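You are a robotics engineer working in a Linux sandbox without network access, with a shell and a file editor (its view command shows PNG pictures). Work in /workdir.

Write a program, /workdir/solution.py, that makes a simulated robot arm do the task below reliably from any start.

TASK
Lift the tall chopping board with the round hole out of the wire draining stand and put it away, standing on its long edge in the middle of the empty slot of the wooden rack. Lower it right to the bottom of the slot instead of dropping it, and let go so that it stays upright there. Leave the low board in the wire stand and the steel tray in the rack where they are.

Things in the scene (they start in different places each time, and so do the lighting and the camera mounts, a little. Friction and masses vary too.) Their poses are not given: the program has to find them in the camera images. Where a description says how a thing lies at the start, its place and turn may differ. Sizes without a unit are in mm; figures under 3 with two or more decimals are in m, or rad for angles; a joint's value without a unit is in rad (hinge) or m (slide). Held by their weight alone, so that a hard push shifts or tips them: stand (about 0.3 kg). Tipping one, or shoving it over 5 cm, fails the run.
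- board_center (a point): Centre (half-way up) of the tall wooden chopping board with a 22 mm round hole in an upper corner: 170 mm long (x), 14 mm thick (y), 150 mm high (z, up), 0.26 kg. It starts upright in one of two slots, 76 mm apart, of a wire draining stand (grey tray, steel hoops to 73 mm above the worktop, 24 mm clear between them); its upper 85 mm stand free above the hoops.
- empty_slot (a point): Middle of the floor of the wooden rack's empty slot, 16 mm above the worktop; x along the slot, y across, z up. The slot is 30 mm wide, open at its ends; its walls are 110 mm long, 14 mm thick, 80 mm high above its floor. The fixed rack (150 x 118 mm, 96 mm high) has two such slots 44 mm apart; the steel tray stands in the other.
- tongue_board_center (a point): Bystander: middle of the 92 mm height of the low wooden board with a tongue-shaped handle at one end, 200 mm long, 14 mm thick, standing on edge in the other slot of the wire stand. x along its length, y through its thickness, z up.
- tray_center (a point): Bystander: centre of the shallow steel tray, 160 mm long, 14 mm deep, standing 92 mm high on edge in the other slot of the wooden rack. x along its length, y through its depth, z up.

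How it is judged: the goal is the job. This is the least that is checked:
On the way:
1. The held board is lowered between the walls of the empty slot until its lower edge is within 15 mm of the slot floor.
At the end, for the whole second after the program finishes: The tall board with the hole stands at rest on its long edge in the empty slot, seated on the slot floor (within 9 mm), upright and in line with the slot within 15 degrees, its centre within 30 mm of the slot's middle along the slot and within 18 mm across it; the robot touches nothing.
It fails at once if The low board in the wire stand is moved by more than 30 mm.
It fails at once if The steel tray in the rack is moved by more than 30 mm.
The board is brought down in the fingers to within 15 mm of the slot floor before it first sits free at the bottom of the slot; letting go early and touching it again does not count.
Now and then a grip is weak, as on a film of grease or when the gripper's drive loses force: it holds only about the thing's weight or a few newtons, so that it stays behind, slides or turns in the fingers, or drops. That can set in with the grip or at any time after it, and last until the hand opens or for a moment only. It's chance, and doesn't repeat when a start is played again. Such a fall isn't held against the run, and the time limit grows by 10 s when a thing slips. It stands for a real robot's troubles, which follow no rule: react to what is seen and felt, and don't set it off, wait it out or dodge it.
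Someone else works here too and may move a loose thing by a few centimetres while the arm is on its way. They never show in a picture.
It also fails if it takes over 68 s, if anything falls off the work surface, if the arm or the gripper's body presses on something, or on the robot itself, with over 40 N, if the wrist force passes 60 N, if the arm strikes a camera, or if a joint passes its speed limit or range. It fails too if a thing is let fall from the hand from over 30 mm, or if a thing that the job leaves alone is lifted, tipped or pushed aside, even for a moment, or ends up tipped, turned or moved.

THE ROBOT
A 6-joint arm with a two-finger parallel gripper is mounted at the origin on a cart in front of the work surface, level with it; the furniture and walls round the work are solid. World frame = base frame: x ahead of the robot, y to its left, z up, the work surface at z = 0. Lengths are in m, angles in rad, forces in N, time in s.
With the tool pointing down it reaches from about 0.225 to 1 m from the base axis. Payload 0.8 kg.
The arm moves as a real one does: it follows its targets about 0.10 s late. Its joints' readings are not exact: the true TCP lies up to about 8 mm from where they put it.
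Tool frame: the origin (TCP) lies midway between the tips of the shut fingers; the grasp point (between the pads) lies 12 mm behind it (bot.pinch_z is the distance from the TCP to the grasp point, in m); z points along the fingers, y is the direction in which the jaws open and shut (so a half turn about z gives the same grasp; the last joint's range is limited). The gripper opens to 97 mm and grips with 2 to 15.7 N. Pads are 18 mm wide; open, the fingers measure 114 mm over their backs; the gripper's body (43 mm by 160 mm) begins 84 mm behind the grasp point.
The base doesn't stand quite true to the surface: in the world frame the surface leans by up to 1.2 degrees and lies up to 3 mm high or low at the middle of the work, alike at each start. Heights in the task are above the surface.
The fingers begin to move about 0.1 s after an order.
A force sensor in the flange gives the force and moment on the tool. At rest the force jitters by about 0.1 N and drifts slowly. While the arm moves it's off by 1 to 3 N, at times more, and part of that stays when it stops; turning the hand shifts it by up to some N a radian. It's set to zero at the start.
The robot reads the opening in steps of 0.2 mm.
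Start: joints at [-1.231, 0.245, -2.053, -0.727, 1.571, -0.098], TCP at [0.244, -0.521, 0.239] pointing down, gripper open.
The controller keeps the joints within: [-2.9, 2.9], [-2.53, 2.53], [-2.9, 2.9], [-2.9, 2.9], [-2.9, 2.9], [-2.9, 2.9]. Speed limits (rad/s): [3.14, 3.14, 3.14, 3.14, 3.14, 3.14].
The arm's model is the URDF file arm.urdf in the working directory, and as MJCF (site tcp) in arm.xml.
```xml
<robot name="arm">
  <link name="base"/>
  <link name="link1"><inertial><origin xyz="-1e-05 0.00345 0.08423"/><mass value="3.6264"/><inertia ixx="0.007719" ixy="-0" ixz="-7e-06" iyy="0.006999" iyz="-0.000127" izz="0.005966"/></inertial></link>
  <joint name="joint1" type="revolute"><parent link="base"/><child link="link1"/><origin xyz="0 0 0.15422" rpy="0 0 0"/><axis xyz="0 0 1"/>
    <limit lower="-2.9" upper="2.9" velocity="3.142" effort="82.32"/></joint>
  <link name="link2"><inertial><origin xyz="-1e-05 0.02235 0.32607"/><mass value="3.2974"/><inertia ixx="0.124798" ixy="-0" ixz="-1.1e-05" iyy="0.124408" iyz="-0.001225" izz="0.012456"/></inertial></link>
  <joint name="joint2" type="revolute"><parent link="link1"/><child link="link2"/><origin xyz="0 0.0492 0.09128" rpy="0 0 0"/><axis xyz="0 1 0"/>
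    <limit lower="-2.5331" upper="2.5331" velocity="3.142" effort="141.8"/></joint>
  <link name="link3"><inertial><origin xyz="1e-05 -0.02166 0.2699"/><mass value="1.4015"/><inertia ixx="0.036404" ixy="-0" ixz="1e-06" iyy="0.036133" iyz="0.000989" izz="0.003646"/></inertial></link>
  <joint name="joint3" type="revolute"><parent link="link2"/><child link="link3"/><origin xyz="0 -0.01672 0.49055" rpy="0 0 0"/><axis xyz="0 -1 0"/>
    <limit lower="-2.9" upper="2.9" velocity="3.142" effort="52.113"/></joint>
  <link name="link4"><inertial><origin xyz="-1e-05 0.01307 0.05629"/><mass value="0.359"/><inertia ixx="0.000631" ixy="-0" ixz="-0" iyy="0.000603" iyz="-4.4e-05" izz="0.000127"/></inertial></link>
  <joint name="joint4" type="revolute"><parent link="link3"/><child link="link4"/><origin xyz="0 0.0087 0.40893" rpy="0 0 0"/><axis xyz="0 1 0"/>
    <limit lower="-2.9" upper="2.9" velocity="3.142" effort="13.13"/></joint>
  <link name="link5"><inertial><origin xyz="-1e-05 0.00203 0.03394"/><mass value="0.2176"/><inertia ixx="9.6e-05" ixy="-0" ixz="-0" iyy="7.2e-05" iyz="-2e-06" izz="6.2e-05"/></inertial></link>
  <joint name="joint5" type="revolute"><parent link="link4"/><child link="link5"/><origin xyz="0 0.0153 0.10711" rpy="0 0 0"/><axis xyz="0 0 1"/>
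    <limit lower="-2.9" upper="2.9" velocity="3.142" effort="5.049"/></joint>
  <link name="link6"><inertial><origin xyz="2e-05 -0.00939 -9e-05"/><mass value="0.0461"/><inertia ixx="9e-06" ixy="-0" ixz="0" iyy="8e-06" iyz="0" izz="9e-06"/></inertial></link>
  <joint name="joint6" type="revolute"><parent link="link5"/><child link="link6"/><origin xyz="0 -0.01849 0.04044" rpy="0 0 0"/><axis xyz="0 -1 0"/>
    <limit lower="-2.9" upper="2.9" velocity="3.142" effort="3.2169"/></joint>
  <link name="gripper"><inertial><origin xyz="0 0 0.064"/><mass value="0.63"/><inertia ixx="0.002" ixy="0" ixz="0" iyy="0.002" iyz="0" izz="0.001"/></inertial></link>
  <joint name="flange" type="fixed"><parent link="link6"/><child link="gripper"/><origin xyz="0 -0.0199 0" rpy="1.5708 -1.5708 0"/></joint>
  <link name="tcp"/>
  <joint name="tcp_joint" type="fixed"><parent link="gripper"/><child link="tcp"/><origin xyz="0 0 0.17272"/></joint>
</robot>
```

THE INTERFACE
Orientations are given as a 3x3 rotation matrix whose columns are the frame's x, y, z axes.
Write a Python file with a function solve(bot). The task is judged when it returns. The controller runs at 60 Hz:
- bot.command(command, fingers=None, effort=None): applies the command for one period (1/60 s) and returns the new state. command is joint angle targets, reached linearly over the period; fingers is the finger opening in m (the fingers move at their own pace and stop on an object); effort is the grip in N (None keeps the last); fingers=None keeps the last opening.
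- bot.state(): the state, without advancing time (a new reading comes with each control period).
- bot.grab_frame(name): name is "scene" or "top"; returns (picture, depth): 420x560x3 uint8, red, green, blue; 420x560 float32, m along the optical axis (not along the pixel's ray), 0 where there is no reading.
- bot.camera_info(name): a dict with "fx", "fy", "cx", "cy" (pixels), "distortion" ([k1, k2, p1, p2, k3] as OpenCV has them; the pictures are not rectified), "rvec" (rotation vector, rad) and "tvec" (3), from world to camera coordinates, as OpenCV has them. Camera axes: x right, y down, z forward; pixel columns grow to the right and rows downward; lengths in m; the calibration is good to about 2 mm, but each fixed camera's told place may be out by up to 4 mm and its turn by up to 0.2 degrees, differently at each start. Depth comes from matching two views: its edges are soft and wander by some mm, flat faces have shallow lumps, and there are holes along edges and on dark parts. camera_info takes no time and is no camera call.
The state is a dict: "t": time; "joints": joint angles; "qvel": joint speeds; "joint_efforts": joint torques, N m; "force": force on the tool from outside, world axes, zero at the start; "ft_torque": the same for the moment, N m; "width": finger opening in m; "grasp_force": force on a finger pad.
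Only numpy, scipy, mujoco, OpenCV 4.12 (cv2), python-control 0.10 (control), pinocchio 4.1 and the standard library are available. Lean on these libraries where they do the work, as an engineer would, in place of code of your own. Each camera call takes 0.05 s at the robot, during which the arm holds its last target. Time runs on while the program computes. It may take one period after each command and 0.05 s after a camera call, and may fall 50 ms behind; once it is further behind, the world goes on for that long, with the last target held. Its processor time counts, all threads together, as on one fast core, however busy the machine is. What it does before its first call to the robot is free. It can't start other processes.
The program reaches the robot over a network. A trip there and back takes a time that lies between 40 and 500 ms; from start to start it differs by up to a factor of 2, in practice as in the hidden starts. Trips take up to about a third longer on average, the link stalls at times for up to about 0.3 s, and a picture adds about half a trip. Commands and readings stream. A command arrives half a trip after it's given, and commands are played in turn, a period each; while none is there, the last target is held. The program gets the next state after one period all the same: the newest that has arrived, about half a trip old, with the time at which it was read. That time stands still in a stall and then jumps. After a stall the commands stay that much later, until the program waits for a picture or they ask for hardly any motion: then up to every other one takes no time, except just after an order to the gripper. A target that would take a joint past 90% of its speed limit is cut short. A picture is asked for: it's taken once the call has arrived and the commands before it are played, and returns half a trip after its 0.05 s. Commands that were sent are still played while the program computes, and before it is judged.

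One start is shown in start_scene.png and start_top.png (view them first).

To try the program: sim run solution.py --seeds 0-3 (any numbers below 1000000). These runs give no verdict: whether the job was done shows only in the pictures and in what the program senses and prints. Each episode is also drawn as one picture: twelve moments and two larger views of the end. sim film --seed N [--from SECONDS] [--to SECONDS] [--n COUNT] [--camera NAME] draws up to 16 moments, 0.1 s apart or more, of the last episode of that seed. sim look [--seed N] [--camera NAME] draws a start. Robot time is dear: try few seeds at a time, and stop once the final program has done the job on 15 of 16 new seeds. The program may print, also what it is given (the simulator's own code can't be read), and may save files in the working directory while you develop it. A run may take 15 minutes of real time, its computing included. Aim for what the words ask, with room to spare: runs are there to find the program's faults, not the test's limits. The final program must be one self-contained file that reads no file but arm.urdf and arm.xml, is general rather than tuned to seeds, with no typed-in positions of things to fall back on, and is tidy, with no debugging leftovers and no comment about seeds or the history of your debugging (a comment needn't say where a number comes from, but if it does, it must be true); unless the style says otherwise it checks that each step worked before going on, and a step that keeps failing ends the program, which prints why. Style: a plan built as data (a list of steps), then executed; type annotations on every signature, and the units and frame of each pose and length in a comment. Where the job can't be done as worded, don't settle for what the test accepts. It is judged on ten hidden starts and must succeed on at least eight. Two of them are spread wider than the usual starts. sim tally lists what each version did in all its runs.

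View /workdir/start_scene.png

View /workdir/start_top.png

```bash
cd /workdir; ls -la; cat arm.xml; sim --help; nproc
```

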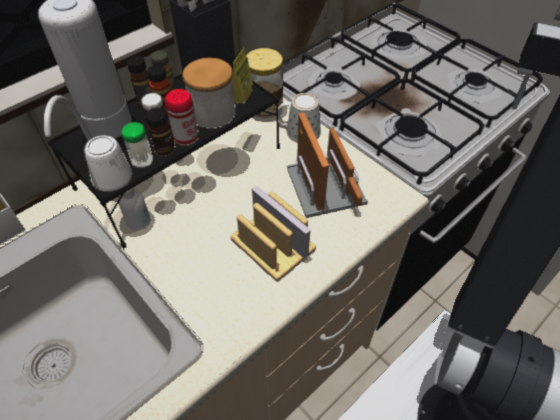

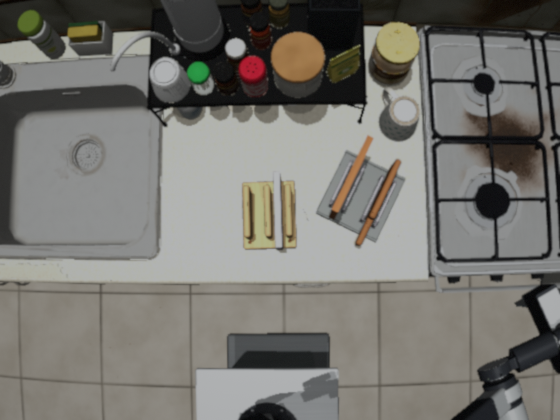

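```text
total 608
drwxr-xr-x  3 agent agent   4096 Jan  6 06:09 .
drwxr-xr-x 23 root  root    4096 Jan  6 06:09 ..
-rw-r--r--  1 agent agent   3025 Jan  1  1970 arm.urdf
-rw-r--r--  1 agent agent   2066 Jan  1  1970 arm.xml
drwxr-xr-x  2 agent agent   4096 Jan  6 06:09 pics
-rw-r--r--  1 agent agent 340384 Jan  1  1970 start_scene.png
-rw-r--r--  1 agent agent 254027 Jan  1  1970 start_top.png
<mujoco model="arm">
  <compiler angle="radian" eulerseq="XYZ"/>
  <worldbody>
    <body name="link1" pos="0 0 0.15422" euler="0 0 0">
      <joint name="joint1" axis="0 0 1" range="-2.9 2.9" armature="1.65"/>
      <inertial pos="-1e-05 0.00345 0.08423" mass="3.6264" fullinertia="0.007719 0.006999 0.005966 -0 -7e-06 -0.000127"/>
      <body name="link2" pos="0 0.0492 0.09128" euler="0 0 0">
        <joint name="joint2" axis="0 1 0" range="-2.5331 2.5331" armature="4.02"/>
        <inertial pos="-1e-05 0.02235 0.32607" mass="3.2974" fullinertia="0.124798 0.124408 0.012456 -0 -1.1e-05 -0.001225"/>
        <body name="link3" pos="0 -0.01672 0.49055" euler="0 0 0">
          <joint name="joint3" axis="0 -1 0" range="-2.9 2.9" armature="0.861"/>
          <inertial pos="1e-05 -0.02166 0.2699" mass="1.4015" fullinertia="0.036404 0.036133 0.003646 -0 1e-06 0.000989"/>
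          <body name="link4" pos="0 0.0087 0.40893" euler="0 0 0">
            <joint name="joint4" axis="0 1 0" range="-2.9 2.9" armature="0.103"/>
            <inertial pos="-1e-05 0.01307 0.05629" mass="0.359" fullinertia="0.000631 0.000603 0.000127 -0 -0 -4.4e-05"/>
            <body name="link5" pos="0 0.0153 0.10711" euler="0 0 0">
              <joint name="joint5" axis="0 0 1" range="-2.9 2.9" armature="0.012"/>
              <inertial pos="-1e-05 0.00203 0.03394" mass="0.2176" fullinertia="9.6e-05 7.2e-05 6.2e-05 -0 -0 -2e-06"/>
              <body name="link6" pos="0 -0.01849 0.04044" euler="0 0 0">
                <joint name="joint6" axis="0 -1 0" range="-2.9 2.9" armature="0.00462"/>
                <inertial pos="2e-05 -0.00939 -9e-05" mass="0.0461" fullinertia="9e-06 8e-06 9e-06 -0 0 0"/>
                <body name="gripper" pos="0 -0.0199 0" euler="1.5708 -1.5708 0">
                  <inertial pos="0 0 0.064" mass="0.63" diaginertia="0.002 0.002 0.001"/>
                  <site name="tcp" pos="0 0 0.17272"/>
                </body>
              </body>
            </body>
          </body>
        </body>
      </body>
    </body>
  </worldbody>
</mujoco>usage: sim [-h] {run,look,film,tally} ...

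positional arguments:
  {run,look,film,tally}

options:
  -h, --help            show this help message and exit
4
```

```bash
cd /workdir; sim run --help; sim look --help; sim film --help; mkdir -p data; cat > grab.py <<'E'
import pickle, time, os, glob
def solve(bot):
    out={}
    t0=bot.state()['t']
    for n in ('top','scene'):
        out[n]=[bot.grab_frame(n) for _ in range(2)]
        out[n+'_info']=bot.camera_info(n)
        print(n, bot.state()['t'])
    out['state']=bot.state()
    print(out['state'],out['top_info'],out['scene_info'],bot.pinch_z,[a for a in dir(bot) if a[0]!='_'])
    k=len(glob.glob('data/g*.pkl'))
    pickle.dump(out,open(f'data/g{k}_{os.getpid()}.pkl','wb'))
E
time sim run grab.py --seeds 0; ls data pics
```

```text
usage: sim run [-h] [--seeds SEEDS] [--film] program

positional arguments:
  program

options:
  -h, --help     show this help message and exit
  --seeds SEEDS
  --film
usage: sim look [-h] [--seed SEED] [--camera CAMERA]

options:
  -h, --help       show this help message and exit
  --seed SEED
  --camera CAMERA
usage: sim film [-h] [--seed SEED] [--from START] [--to STOP] [--n N]
                [--camera CAMERA]

options:
  -h, --help       show this help message and exit
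  --seed SEED
  --from START
  --to STOP
  --n N
  --camera CAMERA
seed 0: ran (2.62 s)
  peaks (forces smoothed over 0.04 s; joint_speed as a share of its limit): {'wrist_N': 0.01, 'joint_speed': 0.0}
  printed:
    top 0.5833
    scene 1.2333
    {'t': 1.2333, 'joints': array([-1.23138249,  0.24578918, -2.05324856, -0.7261931 ,  1.57080863,
           -0.09842589]), 'qvel': array([ 0.00089763,  0.00036654, -0.00176241, -0.00166895,  0.00032646,
           -0.00066907]), 'joint_efforts': array([-9.52770026e-02, -2.07153286e+01,  8.07448549e+00, -1.48967963e+00,
           -3.65847207e-03,  5.13294652e-03]), 'force': array([-0.07036069, -0.19503895, -0.23824269]), 'ft_torque': array([-0.01280041, -0.00888722,  0.00260533]), 'grasp_force': 0.0, 'width': 0.096481} {'fx': 632.1486224015745, 'fy': 632.1486224015745, 'cx': 287.3037133506135, 'cy': 206.55041645427127, 'distortion': array([-0.28945531,  0.        ,  0.        ,  0.        ,  0.        ]), 'rvec': array([ 2.15281769, -2.14649584,  0.11288509]), 'tvec': array([-0.04330755,  0.53392163,  1.33433455])} {'fx': 489.5751267703464, 'fy': 489.5751267703464, 'cx': 283.8293781492393, 'cy': 205.72124483292805, 'distortion': array([-0.01514745,  0.        ,  0.        ,  0.        ,  0.        ]), 'rvec': array([ 1.05779612, -2.51129038,  0.85973237]), 'tvec': array([0.29320518, 0.36579516, 0.80124709])} 0.0115 ['PlanningError', 'camera_info', 'command', 'grab_frame', 'pinch_z', 'state']
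1 run
data:
g0_897.pkl

pics:

real	0m6.507s
user	0m0.028s
sys	0m0.004s
```

```bash
cd /workdir; mv data/g0* data/s0.pkl; for s in 1 2 3 4 5 6 7 8 9 10 11; do sim run grab.py --seeds $s | grep -E "^    (top|scene)" | tr '\n' ' '; echo; mv data/g*.pkl data/s$s.pkl; done
cat > v.py <<'E'
import pickle,cv2,numpy as np
for n,(x0,y0) in (('top',(180,70)),('scene',(170,70))):
    ims=[pickle.load(open(f'data/s{s}.pkl','rb'))[n][0][0][y0:y0+230,x0:x0+270] for s in range(12)]
    im=np.vstack([np.hstack(ims[i*4:i*4+4]) for i in range(3)])
    cv2.imwrite(f'pics/all_{n}.png',cv2.resize(im[...,::-1],None,fx=1.6,fy=1.6,interpolation=cv2.INTER_CUBIC))
for s in range(3):
  d=pickle.load(open(f'data/s{s}.pkl','rb'))
  for n in('top','scene'):
    i=d[n+'_info'];R=cv2.Rodrigues(i['rvec'])[0];print(n,-R.T@i['tvec'],R[2])
E
python3 v.py
```

View /workdir/pics/all_top.png

View /workdir/pics/all_scene.png

```text
    top 0.9083     scene 1.95 
    top 0.6167     scene 1.3917 
    top 0.8333     scene 1.7917 
    top 0.675     scene 1.3417 
    top 1.0083     scene 2.0833 
    top 0.675     scene 1.4417 
    top 0.5917     scene 1.25 
    top 0.6833     scene 1.4917 
    top 0.8583     scene 1.7667 
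    top 0.9083     scene 1.975 
    top 0.7583     scene 1.4417 
top [ 0.36672401 -0.06634676  1.38870736] [ 0.12242171  0.01800561 -0.99231483]
scene [0.03271491 0.34114831 0.86273973] [ 0.4647362  -0.41446429 -0.78245742]
top [ 0.3689574 -0.0777328  1.385574 ] [ 0.09777614  0.01174518 -0.99513912]
scene [0.04804645 0.3588558  0.86759154] [ 0.48437927 -0.39678882 -0.77970209]
top [ 0.35362076 -0.08482631  1.41215741] [ 0.11779429  0.0219308  -0.99279582]
scene [0.02874832 0.33902826 0.87329676] [ 0.47319321 -0.4045458  -0.78257963]
```

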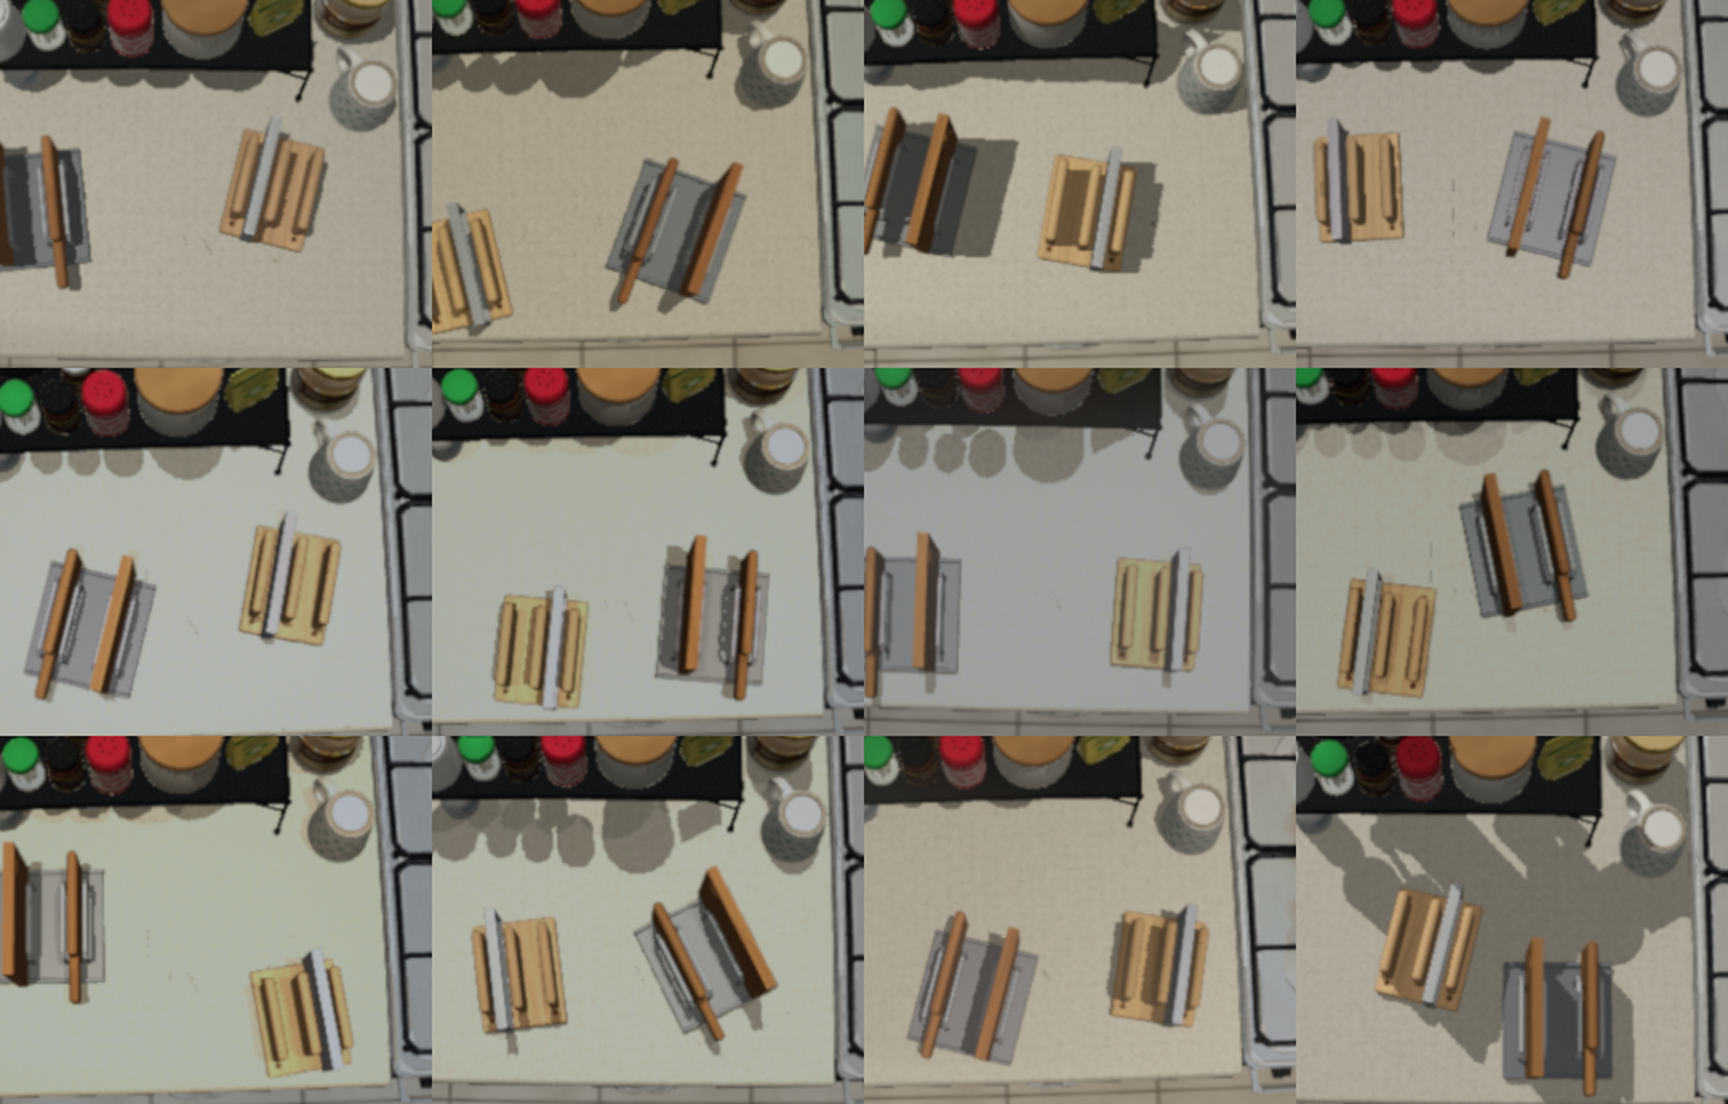

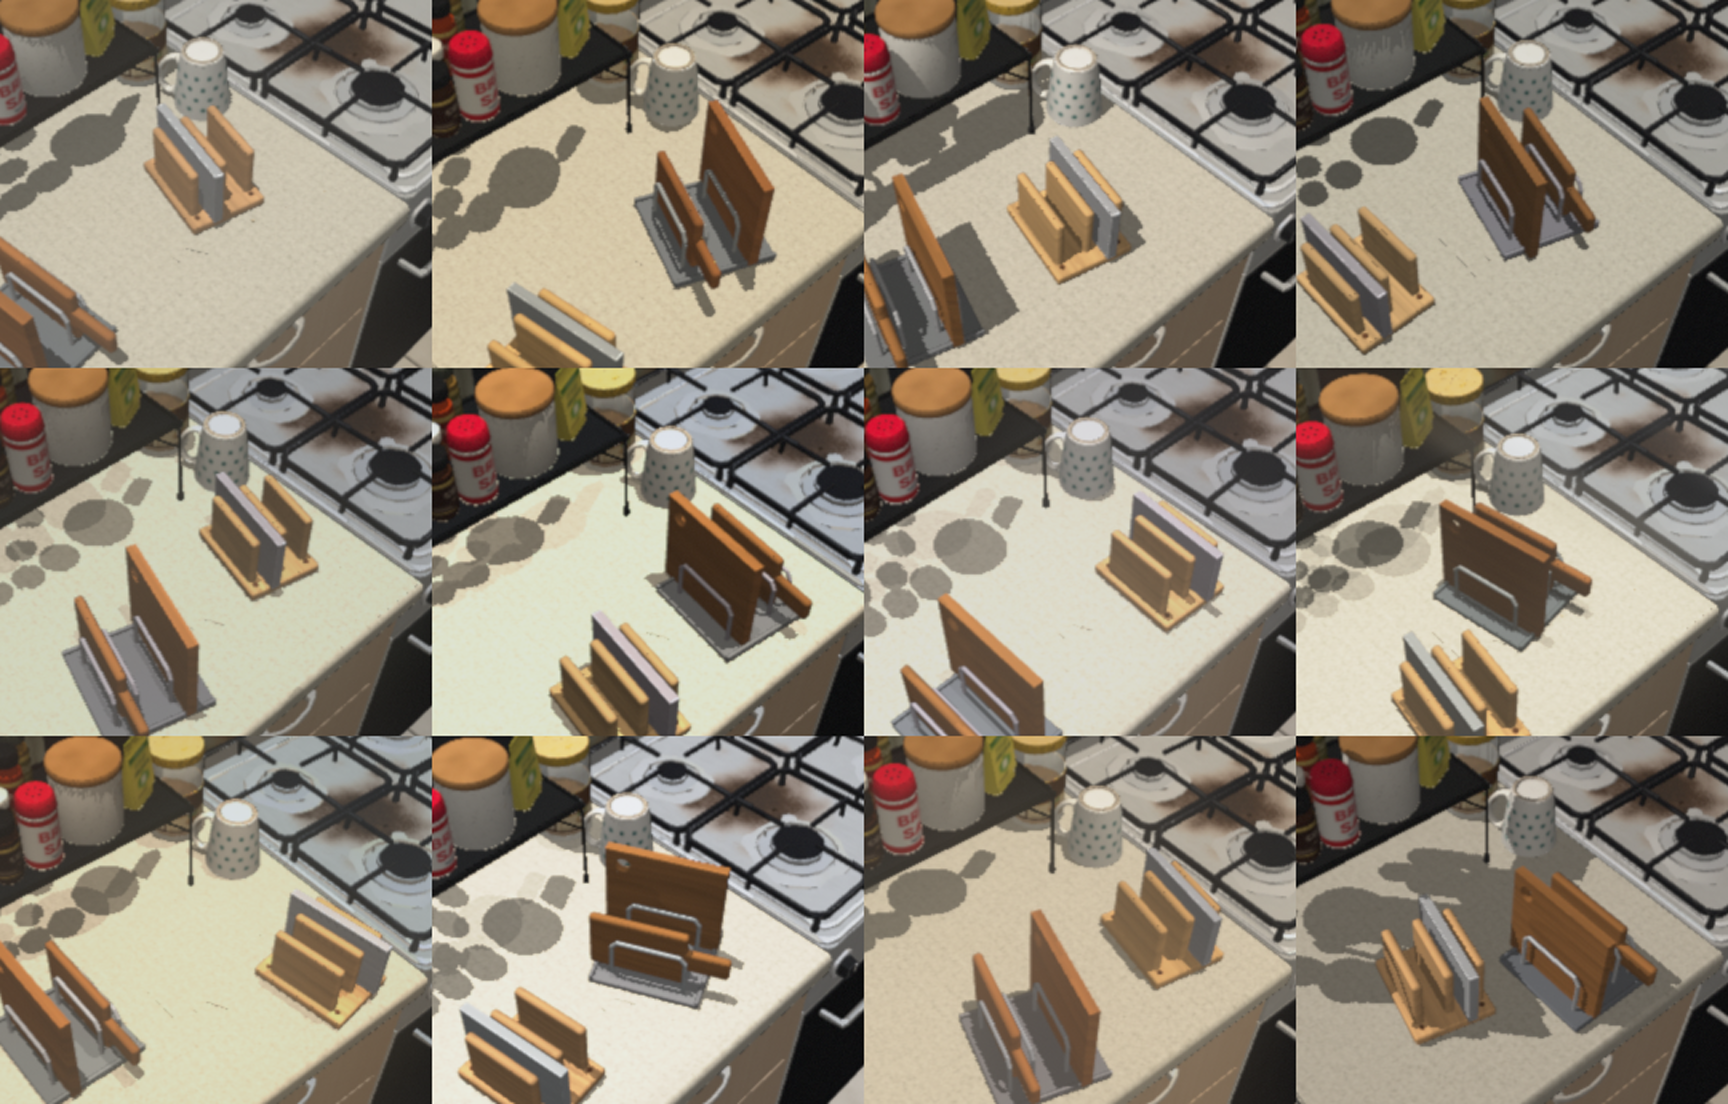

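```bash
cd /workdir; python3 -c "import matplotlib; print(matplotlib.__version__)"; cat > common.py <<'E'
import pickle,cv2,numpy as np
def cloud(info,depth):
    K=np.array([[info['fx'],0,info['cx']],[0,info['fy'],info['cy']],[0,0,1]])
    u,v=np.meshgrid(np.arange(560.),np.arange(420.))
    n=cv2.undistortPointsIter(np.stack([u,v],-1).reshape(-1,1,2),K,info['distortion'],None,None,(3,30,1e-9)).reshape(420,560,2)
    P=np.dstack([n,np.ones((420,560))])*depth[...,None]
    R=cv2.Rodrigues(info['rvec'])[0]
    return (P-info['tvec'])@R
E
cat > v2.py <<'E'
from common import *
rows=[]
for s in (0,5,9):
  d=pickle.load(open(f'data/s{s}.pkl','rb'));r=[]
  for n,(x0,y0) in (('top',(130,70)),('scene',(110,90))):
    dep=d[n][0][1];P=cloud(d[n+'_info'],dep)
    im=cv2.applyColorMap(np.clip((P[...,2]+.02)/.2*255,0,255).astype('u1'),cv2.COLORMAP_TURBO);im[dep==0]=0
    r.append(cv2.resize(im[y0:y0+230,x0:x0+310],None,fx=2.6,fy=2.6,interpolation=0))
    dd=d[n][1][1]; m=(dep>0)&(dd>0); print(np.std((dep-dd)[m]),np.median(np.abs(dep-dd)[m]))
  rows.append(np.hstack(r))
cv2.imwrite('pics/h.png',np.vstack(rows))
E
python3 v2.py
```

View /workdir/pics/h.png

```text
3.11.2
0.008586318 0.0045127273
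0.0063344827 0.0027572513
0.008743051 0.0046076775
0.007067853 0.002898097
0.009011279 0.0045627356
0.007579938 0.0028116107
```

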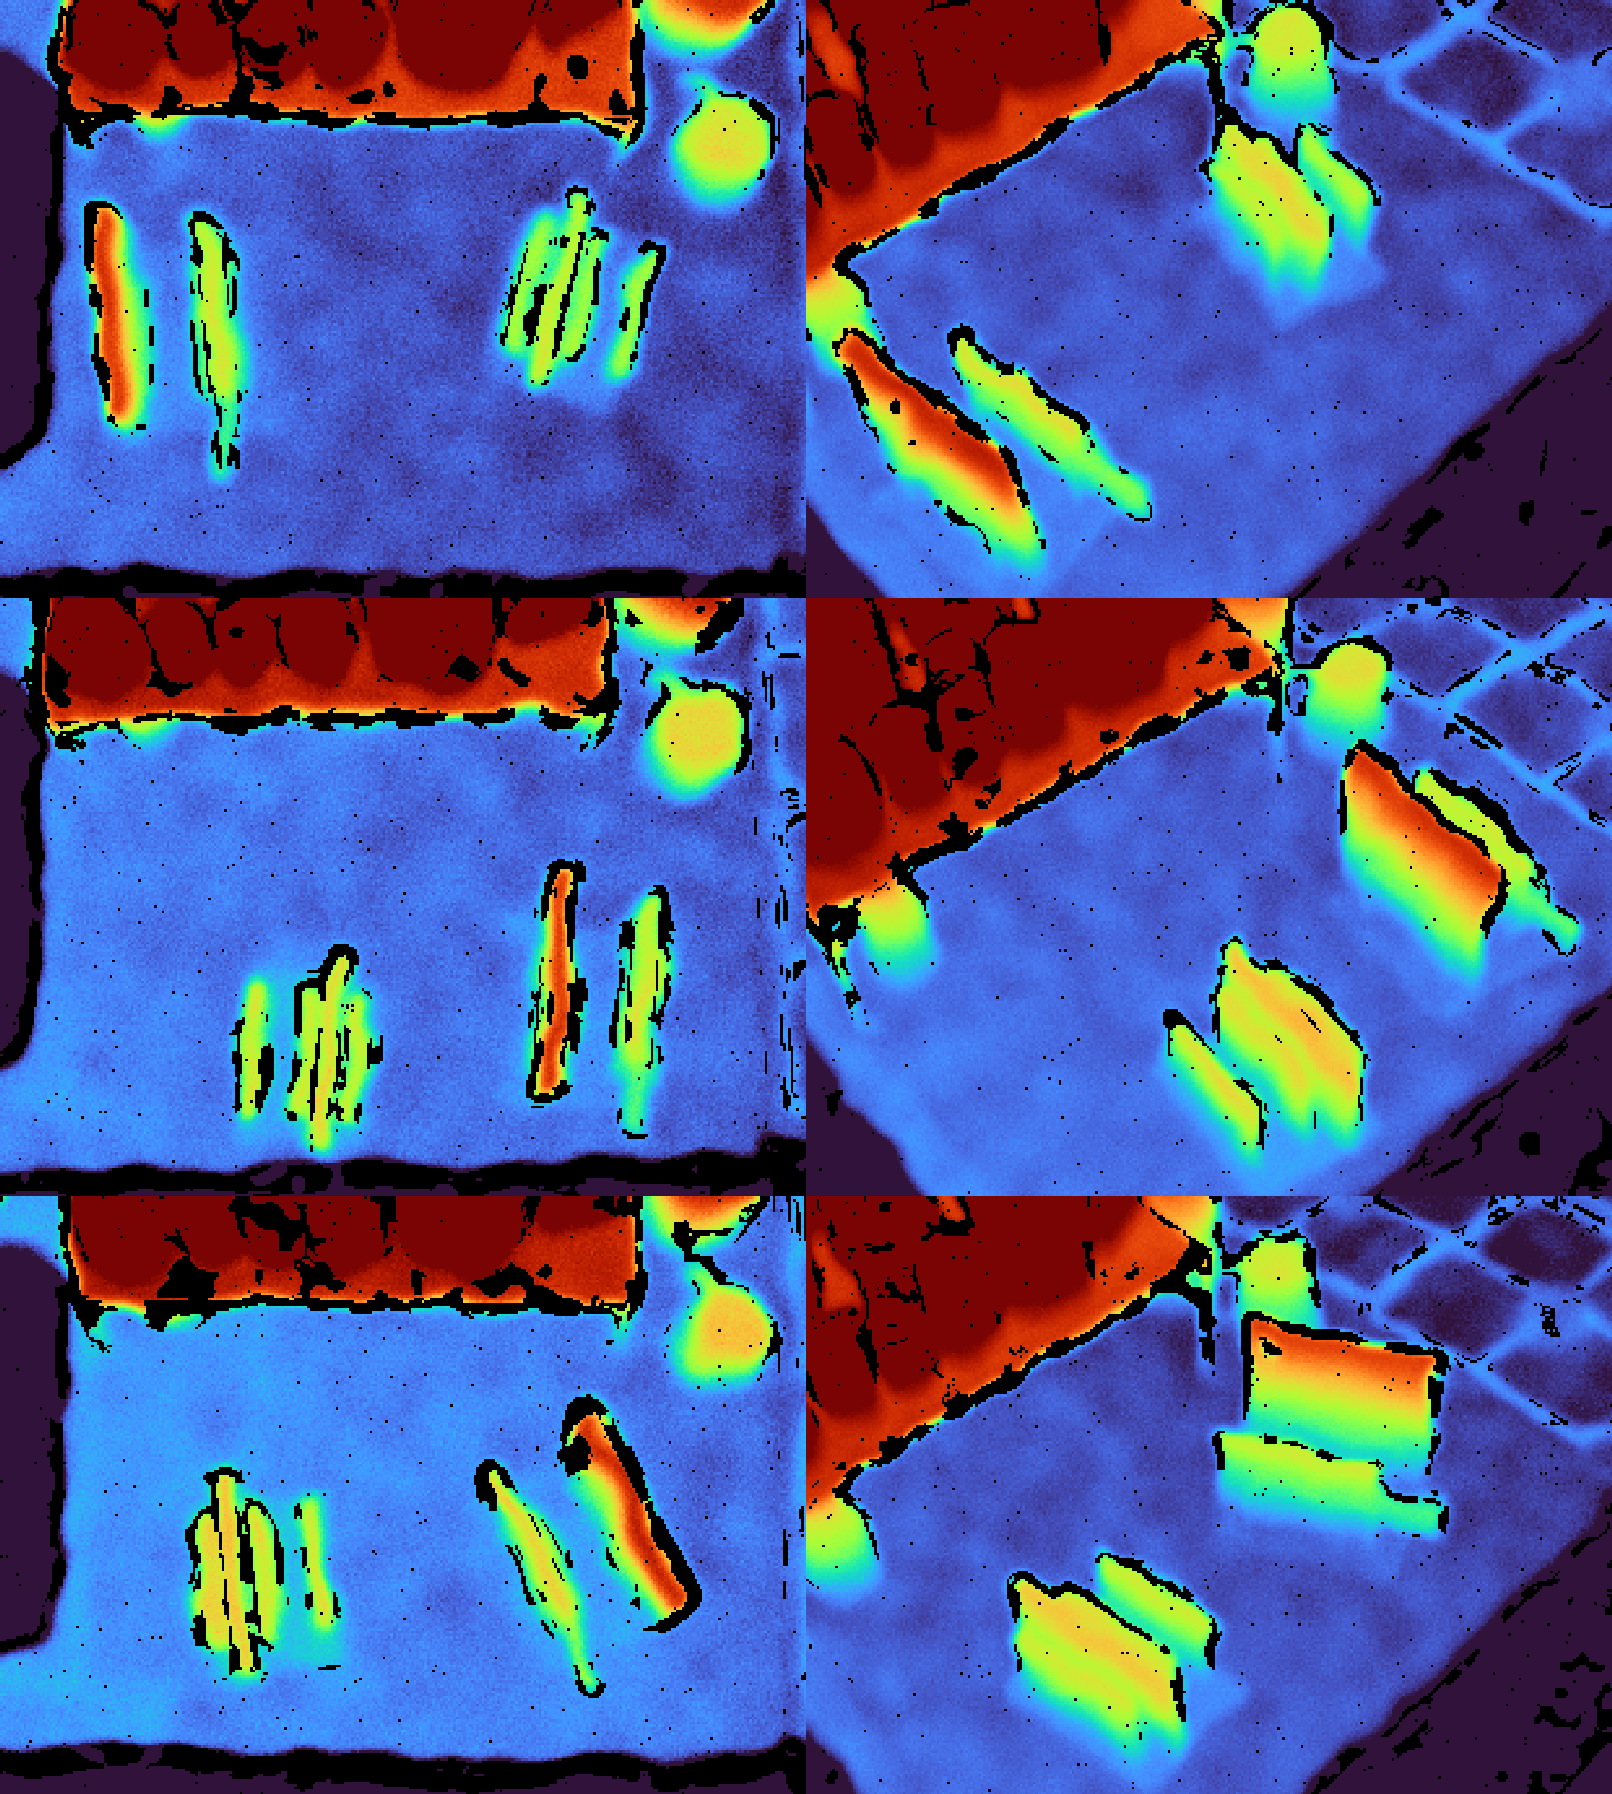

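```bash
cd /workdir; sim look --seed 5; sim look --seed 5 --camera foo; cat > v3.py <<'E'
from common import *
for s in range(12):
  d=pickle.load(open(f'data/s{s}.pkl','rb'));o=[]
  for n in('top','scene'):
   for k in range(2):
    P=cloud(d[n+'_info'],d[n][k][1]).reshape(-1,3)
    P=P[(abs(P[:,2])<.025)&(P[:,0]>.36)&(P[:,0]<.68)&(P[:,1]>-.33)&(P[:,1]<.18)]
    A=np.c_[P[:,0]-.5,P[:,1]+.08,np.ones(len(P))];m=np.ones(len(P),bool)
    for t in(.01,.006,.005,.005,.005):
        c=np.linalg.lstsq(A[m],P[m,2],rcond=None)[0];m=abs(A@c-P[:,2])<t
    o+=[np.round([np.degrees(c[0]),np.degrees(c[1]),c[2]*1e3],2)]
  print(s,*o)
d=pickle.load(open('data/s5.pkl','rb'));e=pickle.load(open('data/s9.pkl','rb'))
z=lambda im:cv2.resize(im[...,::-1],None,fx=6,fy=6,interpolation=cv2.INTER_CUBIC)
cv2.imwrite('pics/z.png',np.vstack([np.hstack([z(d['top'][0][0][165:295,205:400]),z(d['scene'][0][0][215:345,230:330])]),np.hstack([z(e['top'][0][0][145:275,200:395]),z(e['scene'][0][0][125:255,262:362])])]))
E
python3 v3.py
```

View /workdir/pics/z.png

```text
picture: /workdir/pics/look_1.png
0 [-0.08  1.2  -1.6 ] [-0.29  1.27 -1.73] [-0.29  1.26 -0.66] [-0.84  1.36 -1.24]
1 [-0.4   1.32  0.19] [-0.41  1.37  0.04] [-0.23  1.35 -1.54] [-0.21  1.31 -1.51]
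2 [ 0.03  1.25 -3.58] [-0.09  1.15 -3.98] [ 0.09  1.4  -2.96] [ 0.05  1.49 -2.86]
3 [-0.64  0.93  0.96] [-0.16  1.12  0.24] [-0.15  1.03 -3.21] [-0.    0.96 -3.3 ]
4 [-0.41  1.54 -5.65] [-0.27  1.42 -5.63] [-0.48  1.29  0.  ] [-0.41  1.23  0.02]
5 [-0.62  0.82  7.49] [-0.71  0.65  7.84] [-0.27  0.88  3.06] [-0.37  1.01  3.05]
6 [-0.16  1.05  0.2 ] [-0.29  0.9   0.5 ] [ 0.09  1.02 -0.71] [ 0.18  0.98 -0.63]
7 [-0.04  1.03  3.81] [-0.11  0.98  3.51] [-0.    1.04 -0.6 ] [-0.11  1.18 -1.24]
8 [-0.4   1.35 -4.31] [-0.09  1.43 -4.51] [-0.06  1.15  0.32] [-0.1   1.03  0.55]
9 [ 0.04  1.13 13.15] [-0.08  1.08 13.34] [-0.2   1.13 -2.52] [-0.22  1.15 -2.62]
10 [-0.3   1.22 -5.22] [-0.68  1.26 -5.71] [-0.15  1.23 -3.41] [-0.06  1.12 -3.23]
11 [-0.62  0.98 -3.81] [-0.81  0.87 -3.09] [-0.2   0.82  0.75] [-0.45  0.9   0.38]
refused: cameras: scene, top
```

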